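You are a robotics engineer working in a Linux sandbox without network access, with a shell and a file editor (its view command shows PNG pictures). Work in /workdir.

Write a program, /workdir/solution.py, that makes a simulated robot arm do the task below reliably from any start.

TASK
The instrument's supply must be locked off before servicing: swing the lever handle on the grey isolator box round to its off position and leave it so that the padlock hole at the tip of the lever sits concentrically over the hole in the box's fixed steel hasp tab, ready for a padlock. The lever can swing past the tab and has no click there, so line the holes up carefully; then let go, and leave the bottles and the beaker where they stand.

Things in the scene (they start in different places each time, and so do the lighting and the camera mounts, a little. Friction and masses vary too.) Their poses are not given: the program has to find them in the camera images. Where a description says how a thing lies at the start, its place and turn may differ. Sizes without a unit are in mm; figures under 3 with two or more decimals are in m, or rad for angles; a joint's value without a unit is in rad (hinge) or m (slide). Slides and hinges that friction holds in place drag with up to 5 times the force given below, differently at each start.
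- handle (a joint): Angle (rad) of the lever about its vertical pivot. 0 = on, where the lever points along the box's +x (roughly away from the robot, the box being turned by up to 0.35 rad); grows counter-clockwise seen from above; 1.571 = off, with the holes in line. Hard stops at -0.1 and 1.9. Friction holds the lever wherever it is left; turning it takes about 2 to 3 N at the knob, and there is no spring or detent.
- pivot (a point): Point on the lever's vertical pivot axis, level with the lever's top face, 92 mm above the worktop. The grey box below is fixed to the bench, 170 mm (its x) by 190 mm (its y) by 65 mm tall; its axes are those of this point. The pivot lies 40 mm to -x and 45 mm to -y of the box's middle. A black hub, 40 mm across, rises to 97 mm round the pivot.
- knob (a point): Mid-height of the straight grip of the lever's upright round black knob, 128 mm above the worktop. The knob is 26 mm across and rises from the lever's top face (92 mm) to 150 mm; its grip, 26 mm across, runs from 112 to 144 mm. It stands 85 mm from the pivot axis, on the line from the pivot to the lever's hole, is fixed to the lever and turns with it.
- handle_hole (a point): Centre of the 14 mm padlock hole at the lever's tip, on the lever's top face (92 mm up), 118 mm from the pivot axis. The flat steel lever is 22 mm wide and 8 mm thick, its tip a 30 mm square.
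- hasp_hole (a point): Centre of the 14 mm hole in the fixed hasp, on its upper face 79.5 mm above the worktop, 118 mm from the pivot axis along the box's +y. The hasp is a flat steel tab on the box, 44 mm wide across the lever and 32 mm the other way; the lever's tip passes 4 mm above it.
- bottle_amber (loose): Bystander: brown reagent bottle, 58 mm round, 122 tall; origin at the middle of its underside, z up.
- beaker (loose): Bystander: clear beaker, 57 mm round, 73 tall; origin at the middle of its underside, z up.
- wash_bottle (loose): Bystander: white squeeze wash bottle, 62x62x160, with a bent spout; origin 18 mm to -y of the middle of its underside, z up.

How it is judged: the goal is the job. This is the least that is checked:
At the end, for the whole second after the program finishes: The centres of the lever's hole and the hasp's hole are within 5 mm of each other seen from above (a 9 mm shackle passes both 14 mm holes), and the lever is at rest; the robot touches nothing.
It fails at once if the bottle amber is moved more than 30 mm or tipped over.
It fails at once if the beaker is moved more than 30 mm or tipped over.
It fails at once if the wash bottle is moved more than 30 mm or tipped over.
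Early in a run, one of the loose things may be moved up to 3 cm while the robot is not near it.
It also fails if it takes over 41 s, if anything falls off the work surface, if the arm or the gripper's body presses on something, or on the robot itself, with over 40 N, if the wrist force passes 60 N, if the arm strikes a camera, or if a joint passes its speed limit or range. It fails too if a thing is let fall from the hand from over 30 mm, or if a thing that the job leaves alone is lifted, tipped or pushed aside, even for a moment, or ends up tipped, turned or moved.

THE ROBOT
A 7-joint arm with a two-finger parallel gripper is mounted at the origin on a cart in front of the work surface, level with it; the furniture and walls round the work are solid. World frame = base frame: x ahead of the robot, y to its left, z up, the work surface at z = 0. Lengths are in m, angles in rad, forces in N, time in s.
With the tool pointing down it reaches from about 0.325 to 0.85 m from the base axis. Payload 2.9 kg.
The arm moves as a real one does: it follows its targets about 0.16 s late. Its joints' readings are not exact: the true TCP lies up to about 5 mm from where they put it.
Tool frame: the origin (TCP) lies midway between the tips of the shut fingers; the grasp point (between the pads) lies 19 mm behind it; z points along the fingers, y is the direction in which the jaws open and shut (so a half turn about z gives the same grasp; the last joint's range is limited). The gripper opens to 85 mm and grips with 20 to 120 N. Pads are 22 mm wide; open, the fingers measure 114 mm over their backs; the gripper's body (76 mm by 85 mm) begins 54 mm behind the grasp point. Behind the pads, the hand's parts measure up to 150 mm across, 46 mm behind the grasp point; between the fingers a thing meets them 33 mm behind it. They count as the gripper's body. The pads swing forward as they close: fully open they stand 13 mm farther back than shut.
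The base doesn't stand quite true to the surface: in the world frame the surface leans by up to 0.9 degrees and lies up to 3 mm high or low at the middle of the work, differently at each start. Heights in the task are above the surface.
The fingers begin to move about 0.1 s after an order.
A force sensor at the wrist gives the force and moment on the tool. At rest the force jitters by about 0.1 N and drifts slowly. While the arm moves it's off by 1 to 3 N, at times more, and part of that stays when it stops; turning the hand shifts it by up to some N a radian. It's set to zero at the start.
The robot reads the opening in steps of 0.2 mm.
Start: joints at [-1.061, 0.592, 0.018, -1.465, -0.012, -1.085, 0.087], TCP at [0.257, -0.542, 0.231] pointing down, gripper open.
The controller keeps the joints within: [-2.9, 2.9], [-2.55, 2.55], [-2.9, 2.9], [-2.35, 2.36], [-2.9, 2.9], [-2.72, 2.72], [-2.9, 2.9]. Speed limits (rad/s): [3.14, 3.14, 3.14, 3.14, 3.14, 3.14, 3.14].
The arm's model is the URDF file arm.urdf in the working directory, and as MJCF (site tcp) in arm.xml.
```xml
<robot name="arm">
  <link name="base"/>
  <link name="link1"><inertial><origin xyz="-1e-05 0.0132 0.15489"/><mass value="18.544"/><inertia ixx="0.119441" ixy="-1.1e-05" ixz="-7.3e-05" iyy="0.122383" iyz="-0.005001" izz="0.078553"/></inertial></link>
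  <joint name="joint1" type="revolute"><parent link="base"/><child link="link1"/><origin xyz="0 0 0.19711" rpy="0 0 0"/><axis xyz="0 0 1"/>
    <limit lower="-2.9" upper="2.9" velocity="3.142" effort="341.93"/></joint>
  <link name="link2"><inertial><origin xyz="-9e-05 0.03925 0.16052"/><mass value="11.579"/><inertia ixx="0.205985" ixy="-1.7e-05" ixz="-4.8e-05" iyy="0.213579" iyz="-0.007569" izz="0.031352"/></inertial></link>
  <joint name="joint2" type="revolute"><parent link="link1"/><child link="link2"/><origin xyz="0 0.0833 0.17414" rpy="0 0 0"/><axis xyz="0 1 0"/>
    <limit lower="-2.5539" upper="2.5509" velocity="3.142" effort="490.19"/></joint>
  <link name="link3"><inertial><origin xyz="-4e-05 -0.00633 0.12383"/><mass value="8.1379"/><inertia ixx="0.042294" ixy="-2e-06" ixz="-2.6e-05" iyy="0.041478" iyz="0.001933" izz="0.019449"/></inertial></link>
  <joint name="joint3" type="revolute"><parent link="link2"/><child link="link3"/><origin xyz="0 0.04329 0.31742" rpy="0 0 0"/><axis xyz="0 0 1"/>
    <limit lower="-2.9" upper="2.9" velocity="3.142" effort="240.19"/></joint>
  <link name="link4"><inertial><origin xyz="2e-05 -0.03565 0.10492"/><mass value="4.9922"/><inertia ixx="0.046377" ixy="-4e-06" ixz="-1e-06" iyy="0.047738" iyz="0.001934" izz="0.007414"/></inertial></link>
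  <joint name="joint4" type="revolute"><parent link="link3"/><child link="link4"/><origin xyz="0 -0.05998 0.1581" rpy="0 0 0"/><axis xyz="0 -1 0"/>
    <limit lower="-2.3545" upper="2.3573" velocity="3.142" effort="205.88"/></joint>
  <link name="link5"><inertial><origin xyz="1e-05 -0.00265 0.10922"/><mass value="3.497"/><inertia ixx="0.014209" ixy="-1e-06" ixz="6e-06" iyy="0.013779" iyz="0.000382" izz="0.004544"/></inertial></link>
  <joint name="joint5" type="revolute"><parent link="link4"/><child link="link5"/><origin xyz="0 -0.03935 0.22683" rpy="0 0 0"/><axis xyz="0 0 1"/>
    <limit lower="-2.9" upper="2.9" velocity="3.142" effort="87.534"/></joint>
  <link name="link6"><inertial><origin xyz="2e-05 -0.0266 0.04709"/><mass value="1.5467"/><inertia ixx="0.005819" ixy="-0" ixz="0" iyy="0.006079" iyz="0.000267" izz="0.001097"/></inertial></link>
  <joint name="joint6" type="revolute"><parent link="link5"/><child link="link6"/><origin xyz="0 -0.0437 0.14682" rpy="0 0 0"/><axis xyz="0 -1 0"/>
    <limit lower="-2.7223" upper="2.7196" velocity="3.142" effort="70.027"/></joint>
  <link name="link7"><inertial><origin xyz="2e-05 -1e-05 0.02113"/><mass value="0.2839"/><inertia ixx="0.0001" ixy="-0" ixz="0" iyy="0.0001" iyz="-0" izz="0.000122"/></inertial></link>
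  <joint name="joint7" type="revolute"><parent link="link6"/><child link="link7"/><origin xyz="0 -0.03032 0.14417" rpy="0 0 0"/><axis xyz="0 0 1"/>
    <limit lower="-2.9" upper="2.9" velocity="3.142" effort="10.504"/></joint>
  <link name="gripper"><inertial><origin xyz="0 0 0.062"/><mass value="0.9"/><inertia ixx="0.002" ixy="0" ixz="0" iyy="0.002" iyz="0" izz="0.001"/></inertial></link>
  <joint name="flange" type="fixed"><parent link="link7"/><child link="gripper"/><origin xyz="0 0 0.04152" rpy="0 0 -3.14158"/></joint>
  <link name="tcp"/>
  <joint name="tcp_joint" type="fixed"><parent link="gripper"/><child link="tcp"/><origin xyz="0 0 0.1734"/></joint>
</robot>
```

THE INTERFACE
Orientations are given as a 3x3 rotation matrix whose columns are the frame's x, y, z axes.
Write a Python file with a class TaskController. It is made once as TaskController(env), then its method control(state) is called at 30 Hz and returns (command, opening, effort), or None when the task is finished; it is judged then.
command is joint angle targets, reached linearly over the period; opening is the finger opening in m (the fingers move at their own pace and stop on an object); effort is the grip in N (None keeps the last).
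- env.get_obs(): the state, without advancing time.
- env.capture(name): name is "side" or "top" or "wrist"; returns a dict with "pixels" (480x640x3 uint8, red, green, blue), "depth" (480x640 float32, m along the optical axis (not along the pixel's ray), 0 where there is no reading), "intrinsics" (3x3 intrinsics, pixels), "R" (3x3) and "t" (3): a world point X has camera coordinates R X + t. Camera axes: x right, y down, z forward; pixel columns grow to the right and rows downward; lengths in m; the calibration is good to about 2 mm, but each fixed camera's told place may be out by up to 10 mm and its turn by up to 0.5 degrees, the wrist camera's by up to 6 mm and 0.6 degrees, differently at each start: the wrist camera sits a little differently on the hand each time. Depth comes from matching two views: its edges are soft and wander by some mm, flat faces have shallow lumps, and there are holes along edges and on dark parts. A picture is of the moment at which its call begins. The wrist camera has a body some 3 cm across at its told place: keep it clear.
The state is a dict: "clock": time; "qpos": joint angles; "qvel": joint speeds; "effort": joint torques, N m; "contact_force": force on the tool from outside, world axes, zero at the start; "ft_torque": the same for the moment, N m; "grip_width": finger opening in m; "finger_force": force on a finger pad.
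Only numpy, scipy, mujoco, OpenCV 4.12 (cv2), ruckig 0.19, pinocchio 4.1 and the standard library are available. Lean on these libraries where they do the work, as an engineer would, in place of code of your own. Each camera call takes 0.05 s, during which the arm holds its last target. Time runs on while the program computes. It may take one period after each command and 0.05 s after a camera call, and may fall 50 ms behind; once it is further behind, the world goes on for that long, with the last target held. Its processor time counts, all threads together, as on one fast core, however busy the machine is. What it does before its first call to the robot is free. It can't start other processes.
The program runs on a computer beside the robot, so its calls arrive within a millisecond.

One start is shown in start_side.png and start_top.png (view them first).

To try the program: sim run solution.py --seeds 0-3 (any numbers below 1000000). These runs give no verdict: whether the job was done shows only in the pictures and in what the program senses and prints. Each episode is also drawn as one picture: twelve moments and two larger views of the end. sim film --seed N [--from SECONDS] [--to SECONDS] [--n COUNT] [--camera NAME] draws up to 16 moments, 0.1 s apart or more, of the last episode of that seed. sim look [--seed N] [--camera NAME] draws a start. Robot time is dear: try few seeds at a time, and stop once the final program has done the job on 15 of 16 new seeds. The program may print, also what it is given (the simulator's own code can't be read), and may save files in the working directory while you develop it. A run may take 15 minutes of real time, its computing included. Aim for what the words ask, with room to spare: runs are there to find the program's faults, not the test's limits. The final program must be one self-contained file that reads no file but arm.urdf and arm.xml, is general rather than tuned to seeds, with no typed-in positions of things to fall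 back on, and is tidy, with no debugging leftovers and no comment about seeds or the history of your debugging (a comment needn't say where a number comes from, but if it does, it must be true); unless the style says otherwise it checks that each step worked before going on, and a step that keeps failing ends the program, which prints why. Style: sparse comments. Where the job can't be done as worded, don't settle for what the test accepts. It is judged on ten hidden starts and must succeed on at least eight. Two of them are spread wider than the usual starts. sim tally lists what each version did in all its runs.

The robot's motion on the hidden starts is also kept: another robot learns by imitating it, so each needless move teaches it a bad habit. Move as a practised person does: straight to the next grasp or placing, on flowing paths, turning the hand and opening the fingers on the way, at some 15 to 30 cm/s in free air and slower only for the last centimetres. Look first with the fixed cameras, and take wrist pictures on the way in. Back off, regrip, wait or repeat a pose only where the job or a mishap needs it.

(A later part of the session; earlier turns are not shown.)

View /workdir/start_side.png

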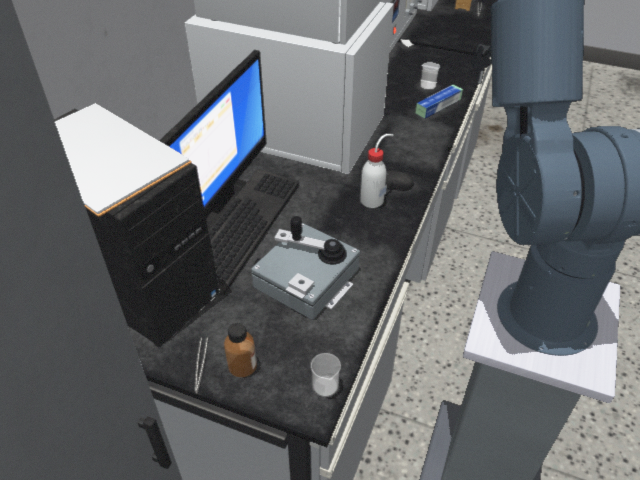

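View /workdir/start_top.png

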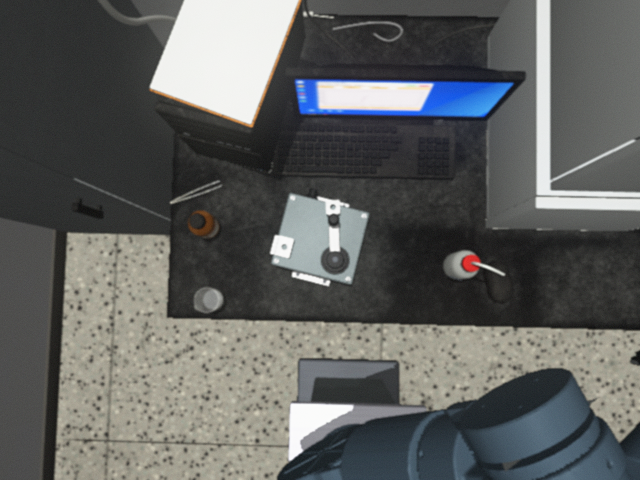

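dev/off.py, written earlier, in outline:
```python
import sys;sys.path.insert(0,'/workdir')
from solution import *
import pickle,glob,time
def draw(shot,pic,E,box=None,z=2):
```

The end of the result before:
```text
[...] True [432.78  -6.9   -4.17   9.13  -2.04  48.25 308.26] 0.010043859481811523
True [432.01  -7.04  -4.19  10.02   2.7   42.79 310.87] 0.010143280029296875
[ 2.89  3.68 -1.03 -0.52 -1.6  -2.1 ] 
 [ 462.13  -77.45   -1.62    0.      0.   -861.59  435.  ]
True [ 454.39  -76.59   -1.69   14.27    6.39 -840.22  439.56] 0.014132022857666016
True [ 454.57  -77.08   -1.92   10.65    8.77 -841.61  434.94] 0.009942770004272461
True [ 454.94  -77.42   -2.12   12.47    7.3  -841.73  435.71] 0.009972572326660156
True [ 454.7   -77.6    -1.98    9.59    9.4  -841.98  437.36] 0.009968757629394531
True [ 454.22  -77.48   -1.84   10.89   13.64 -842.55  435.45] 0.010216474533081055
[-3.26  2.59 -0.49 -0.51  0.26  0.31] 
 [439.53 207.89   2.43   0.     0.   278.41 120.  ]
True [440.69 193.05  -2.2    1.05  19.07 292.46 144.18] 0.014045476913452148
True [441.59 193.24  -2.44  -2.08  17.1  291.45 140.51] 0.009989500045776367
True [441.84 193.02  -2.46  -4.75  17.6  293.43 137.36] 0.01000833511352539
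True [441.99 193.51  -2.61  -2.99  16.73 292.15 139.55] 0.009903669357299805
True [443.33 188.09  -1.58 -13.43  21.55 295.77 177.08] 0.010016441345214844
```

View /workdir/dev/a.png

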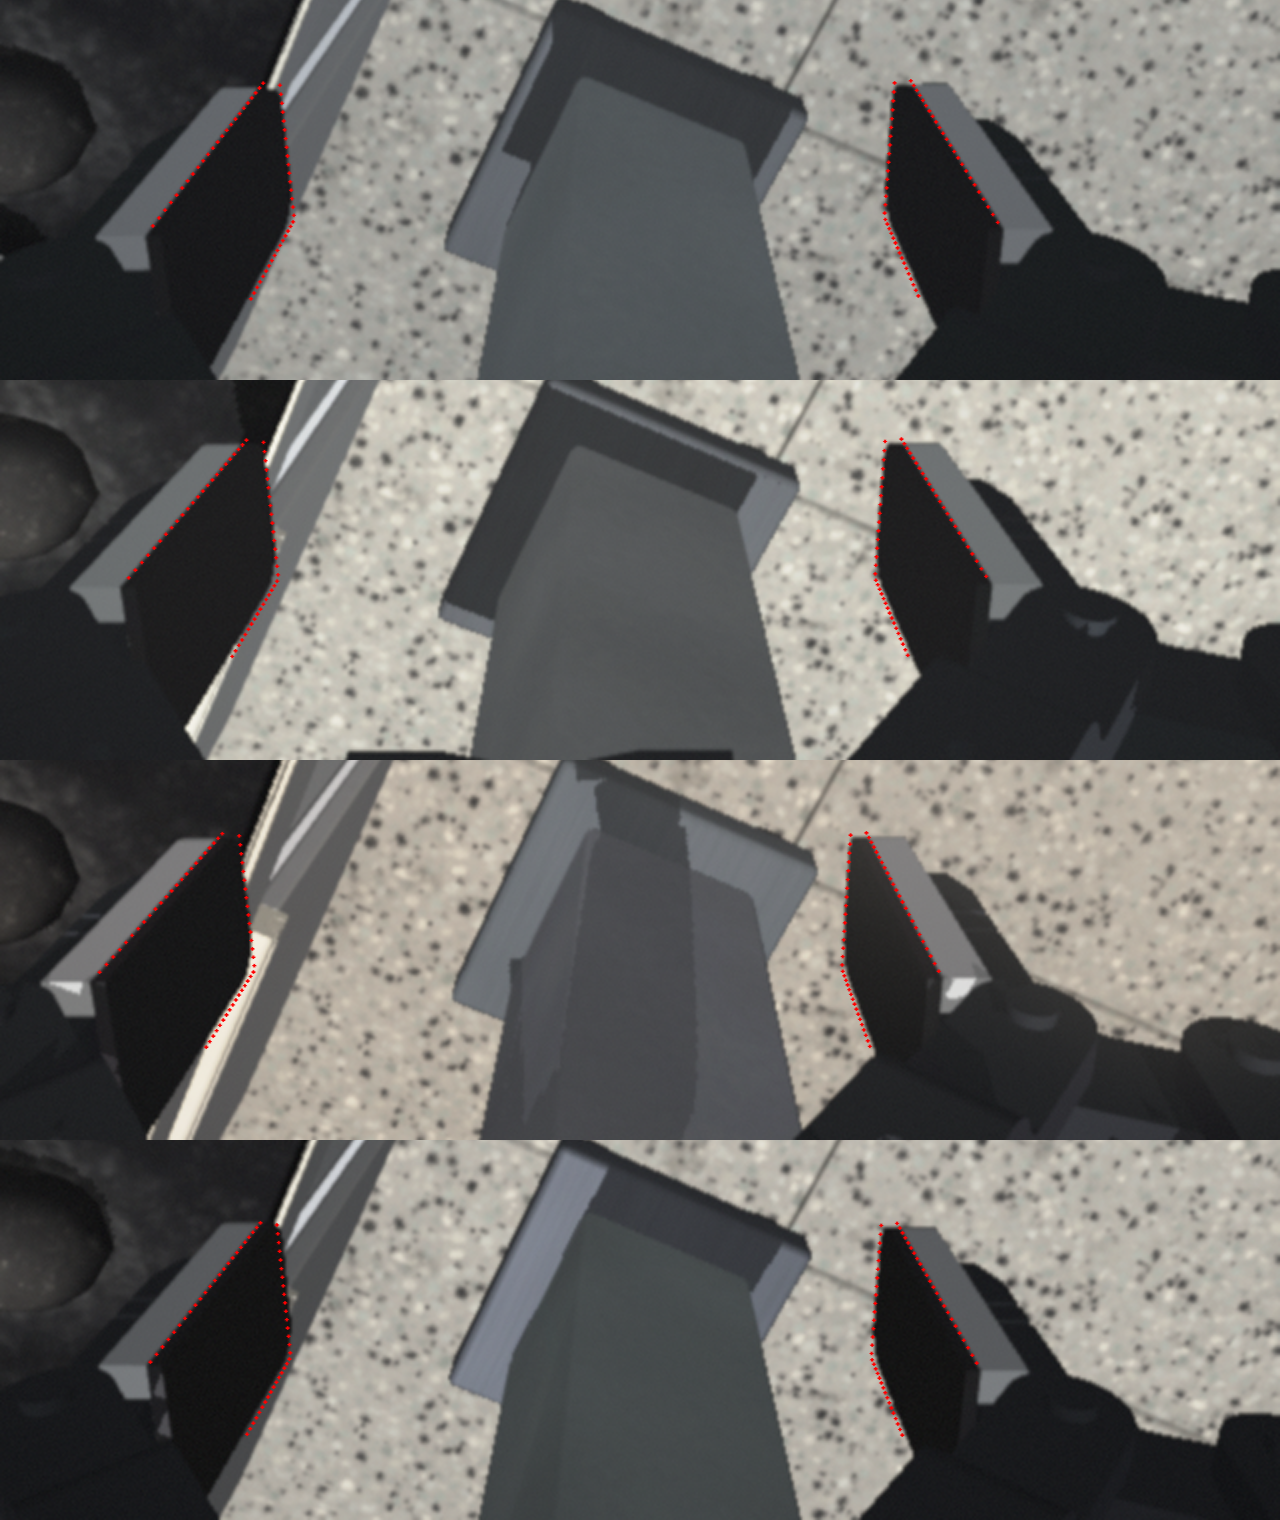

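```bash
cd /workdir; sed -i '/^RUB=0.002/d; s/0.011, RUB/0.011, 0.0015/' solution.py
cat > dev/tail.py <<'E'

import pickle as _p, time as _t
_Base=TaskController
_rb=refine_box
_LOG=dict(looks=[],log=[])
def refine_box(pic,guess,reach):
    r=_rb(pic,guess,reach);_LOG['looks'].append(dict(shot=_LOG['last'],guess=guess.copy(),reach=reach,res=None if r is None else r.copy(),t=_LOG['log'][-1][0]['clock']))
    print('look %.2f'%_LOG['log'][-1][0]['clock'],None if r is None else np.round(r*1e3,1).tolist());return r
class _Env:
    def __init__(s,e):s.e=e
    def get_obs(s):return s.e.get_obs()
    def capture(s,n):
        c=s.e.capture(n);_LOG['last']=c;_LOG.setdefault(n,c);return c
class TaskController(_Base):
    def __init__(s,env):
        _LOG['looks'].clear();_LOG['log'].clear();_LOG.pop('top',0);_LOG.pop('wrist',0);super().__init__(_Env(env))
    def control(s,st):
        r=super().control(st);_LOG['log'].append((st,r,s.hand.copy()))
        if r is None:
            _LOG['corr']=s.correction;n='/workdir/dev/r_%.4f.pkl'%s.pose[1];print(n,np.round(s.correction*1e3,1));_p.dump(_LOG,open(n,'wb'))
        return r
E
cat > dev/go.sh <<'E'
cd /workdir; cat solution.py dev/tail.py > logged.py; sim run logged.py --seeds $1; rm logged.py
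E
sh dev/go.sh 0-2
```

```text
seed 0: ran (8.52 s, 0.07 s of it while the program computed)
  peaks (forces smoothed over 0.04 s; joint_speed as a share of its limit): {'wrist_N': 10.2, 'joint_speed': 0.34}
  printed:
    look 2.20 [453.7, -76.7, -1.6, 17.3, 6.1, -842.7, 444.1]
    look 2.58 [454.1, -77.1, -1.8, 11.9, 8.8, -842.4, 435.2]
    look 4.53 [454.9, -77.6, -2.7, 15.6, 6.3, -840.7, 1221.9]
    look 5.92 [454.2, -77.7, -1.6, 11.6, 15.2, -844.7, 1565.9]
    look 7.13 [453.6, -77.8, -1.6, 9.4, 14.5, -845.8, 1566.3]
    Lever off: the holes are 0.5 mm apart.
    /workdir/dev/r_-0.0778.pkl [ 2.7  3.1 -1.  -0.1 -2.  -2.6]
seed 1: ran (15.68 s)
  peaks (forces smoothed over 0.04 s; joint_speed as a share of its limit): {'wrist_N': 11.48, 'joint_speed': 0.36}
  printed:
    look 3.20 [440.5, 192.5, -2.3, -1.5, 17.0, 291.2, 141.7]
    look 3.58 [441.3, 192.5, -2.1, -6.2, 14.5, 290.6, 138.8]
    look 5.80 [441.7, 193.4, -2.8, -5.5, 18.9, 292.6, 1224.2]
    look 7.15 [441.5, 193.4, -2.2, -9.3, 20.7, 290.9, 1533.0]
    look 8.00 [441.5, 193.3, -2.3, -9.8, 20.5, 291.1, 1533.8]
    look 8.78 [441.5, 193.4, -2.3, -9.0, 20.4, 291.1, 1533.3]
    look 9.57 [441.5, 193.4, -2.3, -8.9, 20.5, 291.1, 1533.3]
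    look 10.78 [441.7, 192.8, -2.1, -9.9, 16.3, 290.1, 1521.3]
    look 11.10 [441.6, 192.9, -1.8, -10.3, 19.3, 291.1, 1528.5]
    look 13.08 [441.6, 193.1, -2.0, -11.5, 20.7, 291.1, 1561.9]
    look 14.30 [441.6, 192.8, -2.0, -9.2, 21.0, 291.7, 1562.3]
    Lever off: the holes are 1.0 mm apart.
    /workdir/dev/r_0.1928.pkl [-3.3  2.  -0.4 -0.  -0.8 -0.6]
seed 2: ran (17.03 s, 0.07 s of it while the program computed)
  peaks (forces smoothed over 0.04 s; joint_speed as a share of its limit): {'wrist_N': 10.76, 'joint_speed': 0.36}
  printed:
    look 2.60 [432.5, -8.4, -3.8, 6.8, 5.7, 45.5, 316.2]
    look 2.98 [432.4, -8.5, -4.6, 7.5, -2.1, 41.0, 312.7]
    look 5.00 [432.2, -7.2, -5.0, 11.9, 3.8, 47.5, 1194.0]
    look 6.18 [431.7, -7.7, -4.3, 4.2, 4.8, 40.8, 1539.0]
    look 7.10 [431.8, -7.6, -4.3, 5.1, 6.0, 41.7, 1539.4]
    look 7.85 [431.8, -7.8, -4.4, 4.1, 4.5, 41.4, 1538.8]
    look 8.63 [431.7, -7.8, -4.2, 3.3, 5.5, 41.0, 1539.2]
    look 9.85 [431.9, -7.6, -4.1, 9.0, 6.3, 41.9, 1539.0]
    look 10.17 [431.9, -7.5, -4.2, 9.6, 5.4, 41.8, 1539.0]
    look 12.08 [431.7, -7.7, -4.2, 4.9, 6.3, 41.3, 1554.4]
    look 12.93 [431.6, -7.8, -4.2, 3.8, 5.3, 40.2, 1554.1]
    look 13.68 [431.7, -7.8, -4.2, 4.2, 5.7, 41.1, 1554.2]
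    look 14.43 [431.6, -7.8, -4.1, 3.5, 6.1, 40.5, 1554.2]
    look 15.65 [431.9, -7.5, -4.3, 9.6, 5.1, 41.3, 1552.8]
    Lever off: the holes are 2.1 mm apart.
    /workdir/dev/r_-0.0075.pkl [1.  3.6 1.7 0.  2.4 1.9]
seed 0 drawn, picture: /workdir/pics/film_12_0.png
seed 1 drawn, picture: /workdir/pics/film_12_1.png
seed 2 drawn, picture: /workdir/pics/film_12_2.png
3 run
```

```bash
cd /workdir; cat > dev/lg.py <<'E'
from off import *
d=pickle.load(open(sys.argv[1],'rb'));a,b,k=map(float,sys.argv[2:5]);P=d['looks'][1]['res']
for st,r,h in d['log'][::int(k)]:
    if a<=st['clock']<=b:
        p,R=A.forward(st['qpos']);l=(p-P[:3])@box_rotation(P);c=(h[:3]-P[:3])@box_rotation(P)
        print('%.2f cmd %.1f act %.1f r %.1f z %.1f w %.1f ff %.1f'%(st['clock'],1e3*np.arctan2(c[1],c[0]),1e3*np.arctan2(l[1],l[0]),1e3*np.hypot(*l[:2]),1e3*l[2],st['grip_width']*1e3,st['finger_force']),st['contact_force']@R)
E
python dev/lg.py dev/r_0.1928.pkl 3.5 10.5 3
cat > dev/ov.py <<'E'
from off import *
d=pickle.load(open(sys.argv[1],'rb'));ims=[]
for i in map(int,sys.argv[2:]):
    L=d['looks'][i];pic=Picture(L['shot'],d['corr']);r=refine_box(pic,L['guess'],L['reach']);print(r if r is None else r*1e3);ims.append(draw(L['shot'],pic,allE(L['guess'] if r is None else r))[:,100:1060])
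cv2.imwrite('dev/a.png',np.vstack([np.hstack(ims[:2]),np.hstack(ims[2:4])]))
E
python dev/ov.py dev/r_0.1928.pkl 2 3 9 10
```

View /workdir/dev/a.png

```text
3.55 cmd 211.9 act 214.9 r 73.7 z 225.1 w 60.0 ff 0.0 [ 1.88 -4.1  -0.87]
3.70 cmd 170.6 act 229.4 r 83.5 z 196.7 w 60.0 ff 0.0 [ 2.37 -1.92 -0.47]
3.80 cmd 159.1 act 235.8 r 82.4 z 178.3 w 60.0 ff 0.0 [ 1.7  -2.22 -0.17]
3.90 cmd 149.1 act 231.4 r 82.6 z 162.4 w 60.0 ff 0.0 [ 1.2  -2.71  0.09]
4.00 cmd 139.7 act 230.9 r 82.8 z 148.4 w 60.0 ff 0.0 [ 1.47 -3.2  -0.07]
4.10 cmd 138.8 act 200.5 r 82.9 z 135.3 w 60.0 ff 0.0 [ 1.52 -2.55 -0.14]
4.20 cmd 138.8 act 171.3 r 82.0 z 123.4 w 60.0 ff 0.0 [ 1.48 -2.2  -0.15]
4.30 cmd 138.8 act 153.9 r 81.7 z 115.1 w 46.8 ff 0.0 [ 1.82 -2.42  0.09]
4.40 cmd 138.8 act 146.1 r 82.4 z 111.0 w 31.8 ff 0.0 [ 1.52 -2.52 -0.25]
4.50 cmd 139.5 act 141.6 r 83.9 z 111.1 w 27.0 ff 0.0 [ 1.65 -2.54 -1.11]
4.60 cmd 150.4 act 141.9 r 84.4 z 110.9 w 27.0 ff 0.0 [ 1.64 -2.28 -0.12]
4.70 cmd 185.5 act 142.1 r 84.7 z 111.1 w 27.0 ff 0.2 [ 1.3  -2.06 -0.39]
4.80 cmd 250.4 act 141.7 r 84.7 z 111.0 w 27.0 ff 0.0 [ 1.81 -2.49 -0.51]
4.90 cmd 345.3 act 142.7 r 84.0 z 110.7 w 27.0 ff 2.4 [ 2.68  2.37 -4.21]
5.00 cmd 464.5 act 183.0 r 83.7 z 110.6 w 27.0 ff 3.6 [ 2.71  5.65 -7.78]
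5.10 cmd 593.8 act 282.9 r 83.7 z 110.7 w 27.0 ff 4.0 [6.9  5.7  1.62]
5.20 cmd 723.8 act 406.3 r 83.6 z 111.1 w 27.0 ff 4.1 [7.73 5.73 5.45]
5.30 cmd 853.8 act 537.1 r 83.2 z 111.6 w 27.0 ff 4.1 [7.23 6.11 4.84]
5.40 cmd 983.8 act 670.9 r 83.1 z 112.0 w 27.0 ff 4.0 [7.15 5.85 5.7 ]
5.50 cmd 1111.0 act 804.2 r 82.9 z 112.2 w 27.0 ff 4.0 [7.54 6.08 4.97]
5.60 cmd 1225.0 act 937.1 r 82.8 z 112.4 w 27.0 ff 3.9 [8.77 5.86 5.41]
5.70 cmd 1322.9 act 1065.1 r 82.6 z 112.6 w 27.0 ff 3.9 [8.02 5.69 5.49]
5.80 cmd 1422.9 act 1180.1 r 82.5 z 112.8 w 27.0 ff 3.8 [8.32 6.07 5.03]
5.95 cmd 1497.9 act 1326.5 r 82.4 z 112.9 w 27.0 ff 3.6 [8.47 5.03 5.61]
6.05 cmd 1539.9 act 1395.1 r 82.3 z 112.9 w 27.0 ff 3.7 [8.35 6.44 3.41]
6.15 cmd 1565.8 act 1453.1 r 82.3 z 112.8 w 27.0 ff 3.7 [8.97 6.22 0.5 ]
6.25 cmd 1575.8 act 1490.9 r 82.2 z 112.7 w 27.0 ff 3.6 [ 8.67  6.06 -5.74]
6.35 cmd 1571.2 act 1514.6 r 81.9 z 111.9 w 27.0 ff 3.4 [ 5.91  5.41 -6.25]
6.45 cmd 1563.0 act 1520.2 r 81.8 z 111.7 w 27.0 ff 3.2 [ 4.88  5.31 -4.19]
6.55 cmd 1561.6 act 1520.1 r 81.8 z 111.7 w 27.0 ff 3.1 [ 5.05  5.3  -4.78]
6.65 cmd 1561.6 act 1520.2 r 81.8 z 111.6 w 27.0 ff 3.1 [ 5.31  5.05 -5.18]
6.75 cmd 1561.6 act 1520.2 r 81.8 z 111.6 w 27.0 ff 3.0 [ 5.45  5.18 -5.33]
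6.85 cmd 1561.6 act 1520.3 r 81.8 z 111.6 w 27.0 ff 3.1 [ 5.38  5.11 -5.28]
6.95 cmd 1561.6 act 1520.3 r 81.8 z 111.6 w 27.0 ff 3.1 [ 5.41  5.19 -4.97]
7.05 cmd 1561.6 act 1520.2 r 81.8 z 111.6 w 27.0 ff 3.1 [ 5.16  5.13 -4.96]
7.15 cmd 1561.6 act 1520.2 r 81.8 z 111.6 w 27.0 ff 3.1 [ 5.27  5.14 -5.25]
7.30 cmd 1559.8 act 1520.2 r 81.8 z 111.6 w 27.0 ff 3.1 [ 5.32  5.04 -4.98]
7.40 cmd 1558.1 act 1520.2 r 81.8 z 111.6 w 27.0 ff 3.1 [ 5.31  5.23 -5.16]
7.50 cmd 1558.1 act 1520.3 r 81.8 z 111.6 w 27.0 ff 3.0 [ 5.6   5.01 -5.34]
7.60 cmd 1558.1 act 1520.3 r 81.8 z 111.6 w 27.0 ff 3.0 [ 5.62  5.07 -5.29]
7.70 cmd 1558.1 act 1520.4 r 81.8 z 111.6 w 27.0 ff 3.0 [ 5.45  5.04 -5.19]
7.80 cmd 1558.1 act 1520.3 r 81.8 z 111.6 w 27.0 ff 3.0 [ 5.62  4.85 -5.5 ]
7.90 cmd 1558.1 act 1520.4 r 81.8 z 111.6 w 27.0 ff 3.0 [ 5.59  4.95 -5.21]
8.00 cmd 1558.1 act 1520.3 r 81.8 z 111.6 w 27.0 ff 3.0 [ 5.72  4.99 -5.34]
8.15 cmd 1557.4 act 1520.3 r 81.8 z 111.6 w 27.0 ff 3.0 [ 5.66  4.93 -5.31]
8.25 cmd 1557.3 act 1520.3 r 81.8 z 111.6 w 27.0 ff 3.0 [ 5.48  4.91 -5.07]
8.35 cmd 1557.3 act 1520.4 r 81.8 z 111.6 w 27.0 ff 3.0 [ 5.59  4.93 -5.25]
8.45 cmd 1557.3 act 1520.3 r 81.8 z 111.6 w 27.0 ff 3.0 [ 5.72  5.05 -5.13]
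8.55 cmd 1557.3 act 1520.3 r 81.8 z 111.6 w 27.0 ff 3.0 [ 5.73  5.04 -5.38]
8.65 cmd 1557.3 act 1520.4 r 81.8 z 111.6 w 27.0 ff 3.0 [ 5.67  4.96 -5.14]
8.75 cmd 1557.3 act 1520.4 r 81.8 z 111.6 w 27.0 ff 3.0 [ 5.61  4.99 -5.34]
8.90 cmd 1557.7 act 1520.3 r 81.8 z 111.6 w 27.0 ff 3.0 [ 5.71  5.04 -5.47]
9.00 cmd 1557.9 act 1520.4 r 81.8 z 111.6 w 27.0 ff 3.0 [ 5.55  4.97 -5.43]
9.10 cmd 1557.9 act 1520.3 r 81.8 z 111.6 w 27.0 ff 3.0 [ 5.78  4.82 -5.24]
9.20 cmd 1557.9 act 1520.3 r 81.8 z 111.6 w 27.0 ff 3.0 [ 5.74  4.91 -5.11]
9.30 cmd 1557.9 act 1520.4 r 81.8 z 111.6 w 27.0 ff 3.0 [ 5.64  4.99 -5.38]
9.40 cmd 1557.9 act 1520.4 r 81.8 z 111.6 w 27.0 ff 3.0 [ 5.59  4.98 -5.14]
9.50 cmd 1557.9 act 1520.4 r 81.8 z 111.6 w 27.0 ff 3.0 [ 5.79  4.99 -5.22]
9.60 cmd 1557.9 act 1520.5 r 81.8 z 111.6 w 27.0 ff 3.0 [ 5.6   5.05 -5.31]
9.75 cmd 1557.9 act 1520.4 r 81.8 z 111.6 w 27.0 ff 3.0 [ 5.58  4.94 -5.38]
9.85 cmd 1558.0 act 1540.7 r 81.2 z 110.8 w 40.3 ff 0.0 [ 4.14 -0.98 -0.37]
9.95 cmd 1558.8 act 1543.9 r 81.9 z 111.1 w 55.2 ff 0.0 [ 3.87 -1.61  0.02]
10.05 cmd 1560.8 act 1533.7 r 83.6 z 113.8 w 60.0 ff 0.0 [ 3.85 -0.87 -0.48]
10.15 cmd 1563.6 act 1557.0 r 83.7 z 120.6 w 60.0 ff 0.0 [ 3.65 -2.2   0.15]
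10.25 cmd 1566.7 act 1546.2 r 84.2 z 133.8 w 60.0 ff 0.0 [ 3.86 -1.13 -0.31]
10.35 cmd 1569.2 act 1525.1 r 84.9 z 150.6 w 60.0 ff 0.0 [ 3.66 -0.91 -0.67]
10.45 cmd 1570.8 act 1524.5 r 84.9 z 167.1 w 60.0 ff 0.0 [ 4.16 -1.12 -1.44]
[ 441.72  193.4    -2.78   -5.48   18.9   292.56 1224.17]
[ 441.46  193.43   -2.25   -9.29   20.67  290.93 1532.95]
[ 441.58  193.11   -2.03  -11.54   20.66  291.14 1561.92]
[ 441.61  192.81   -1.99   -9.24   20.97  291.69 1562.29]
```

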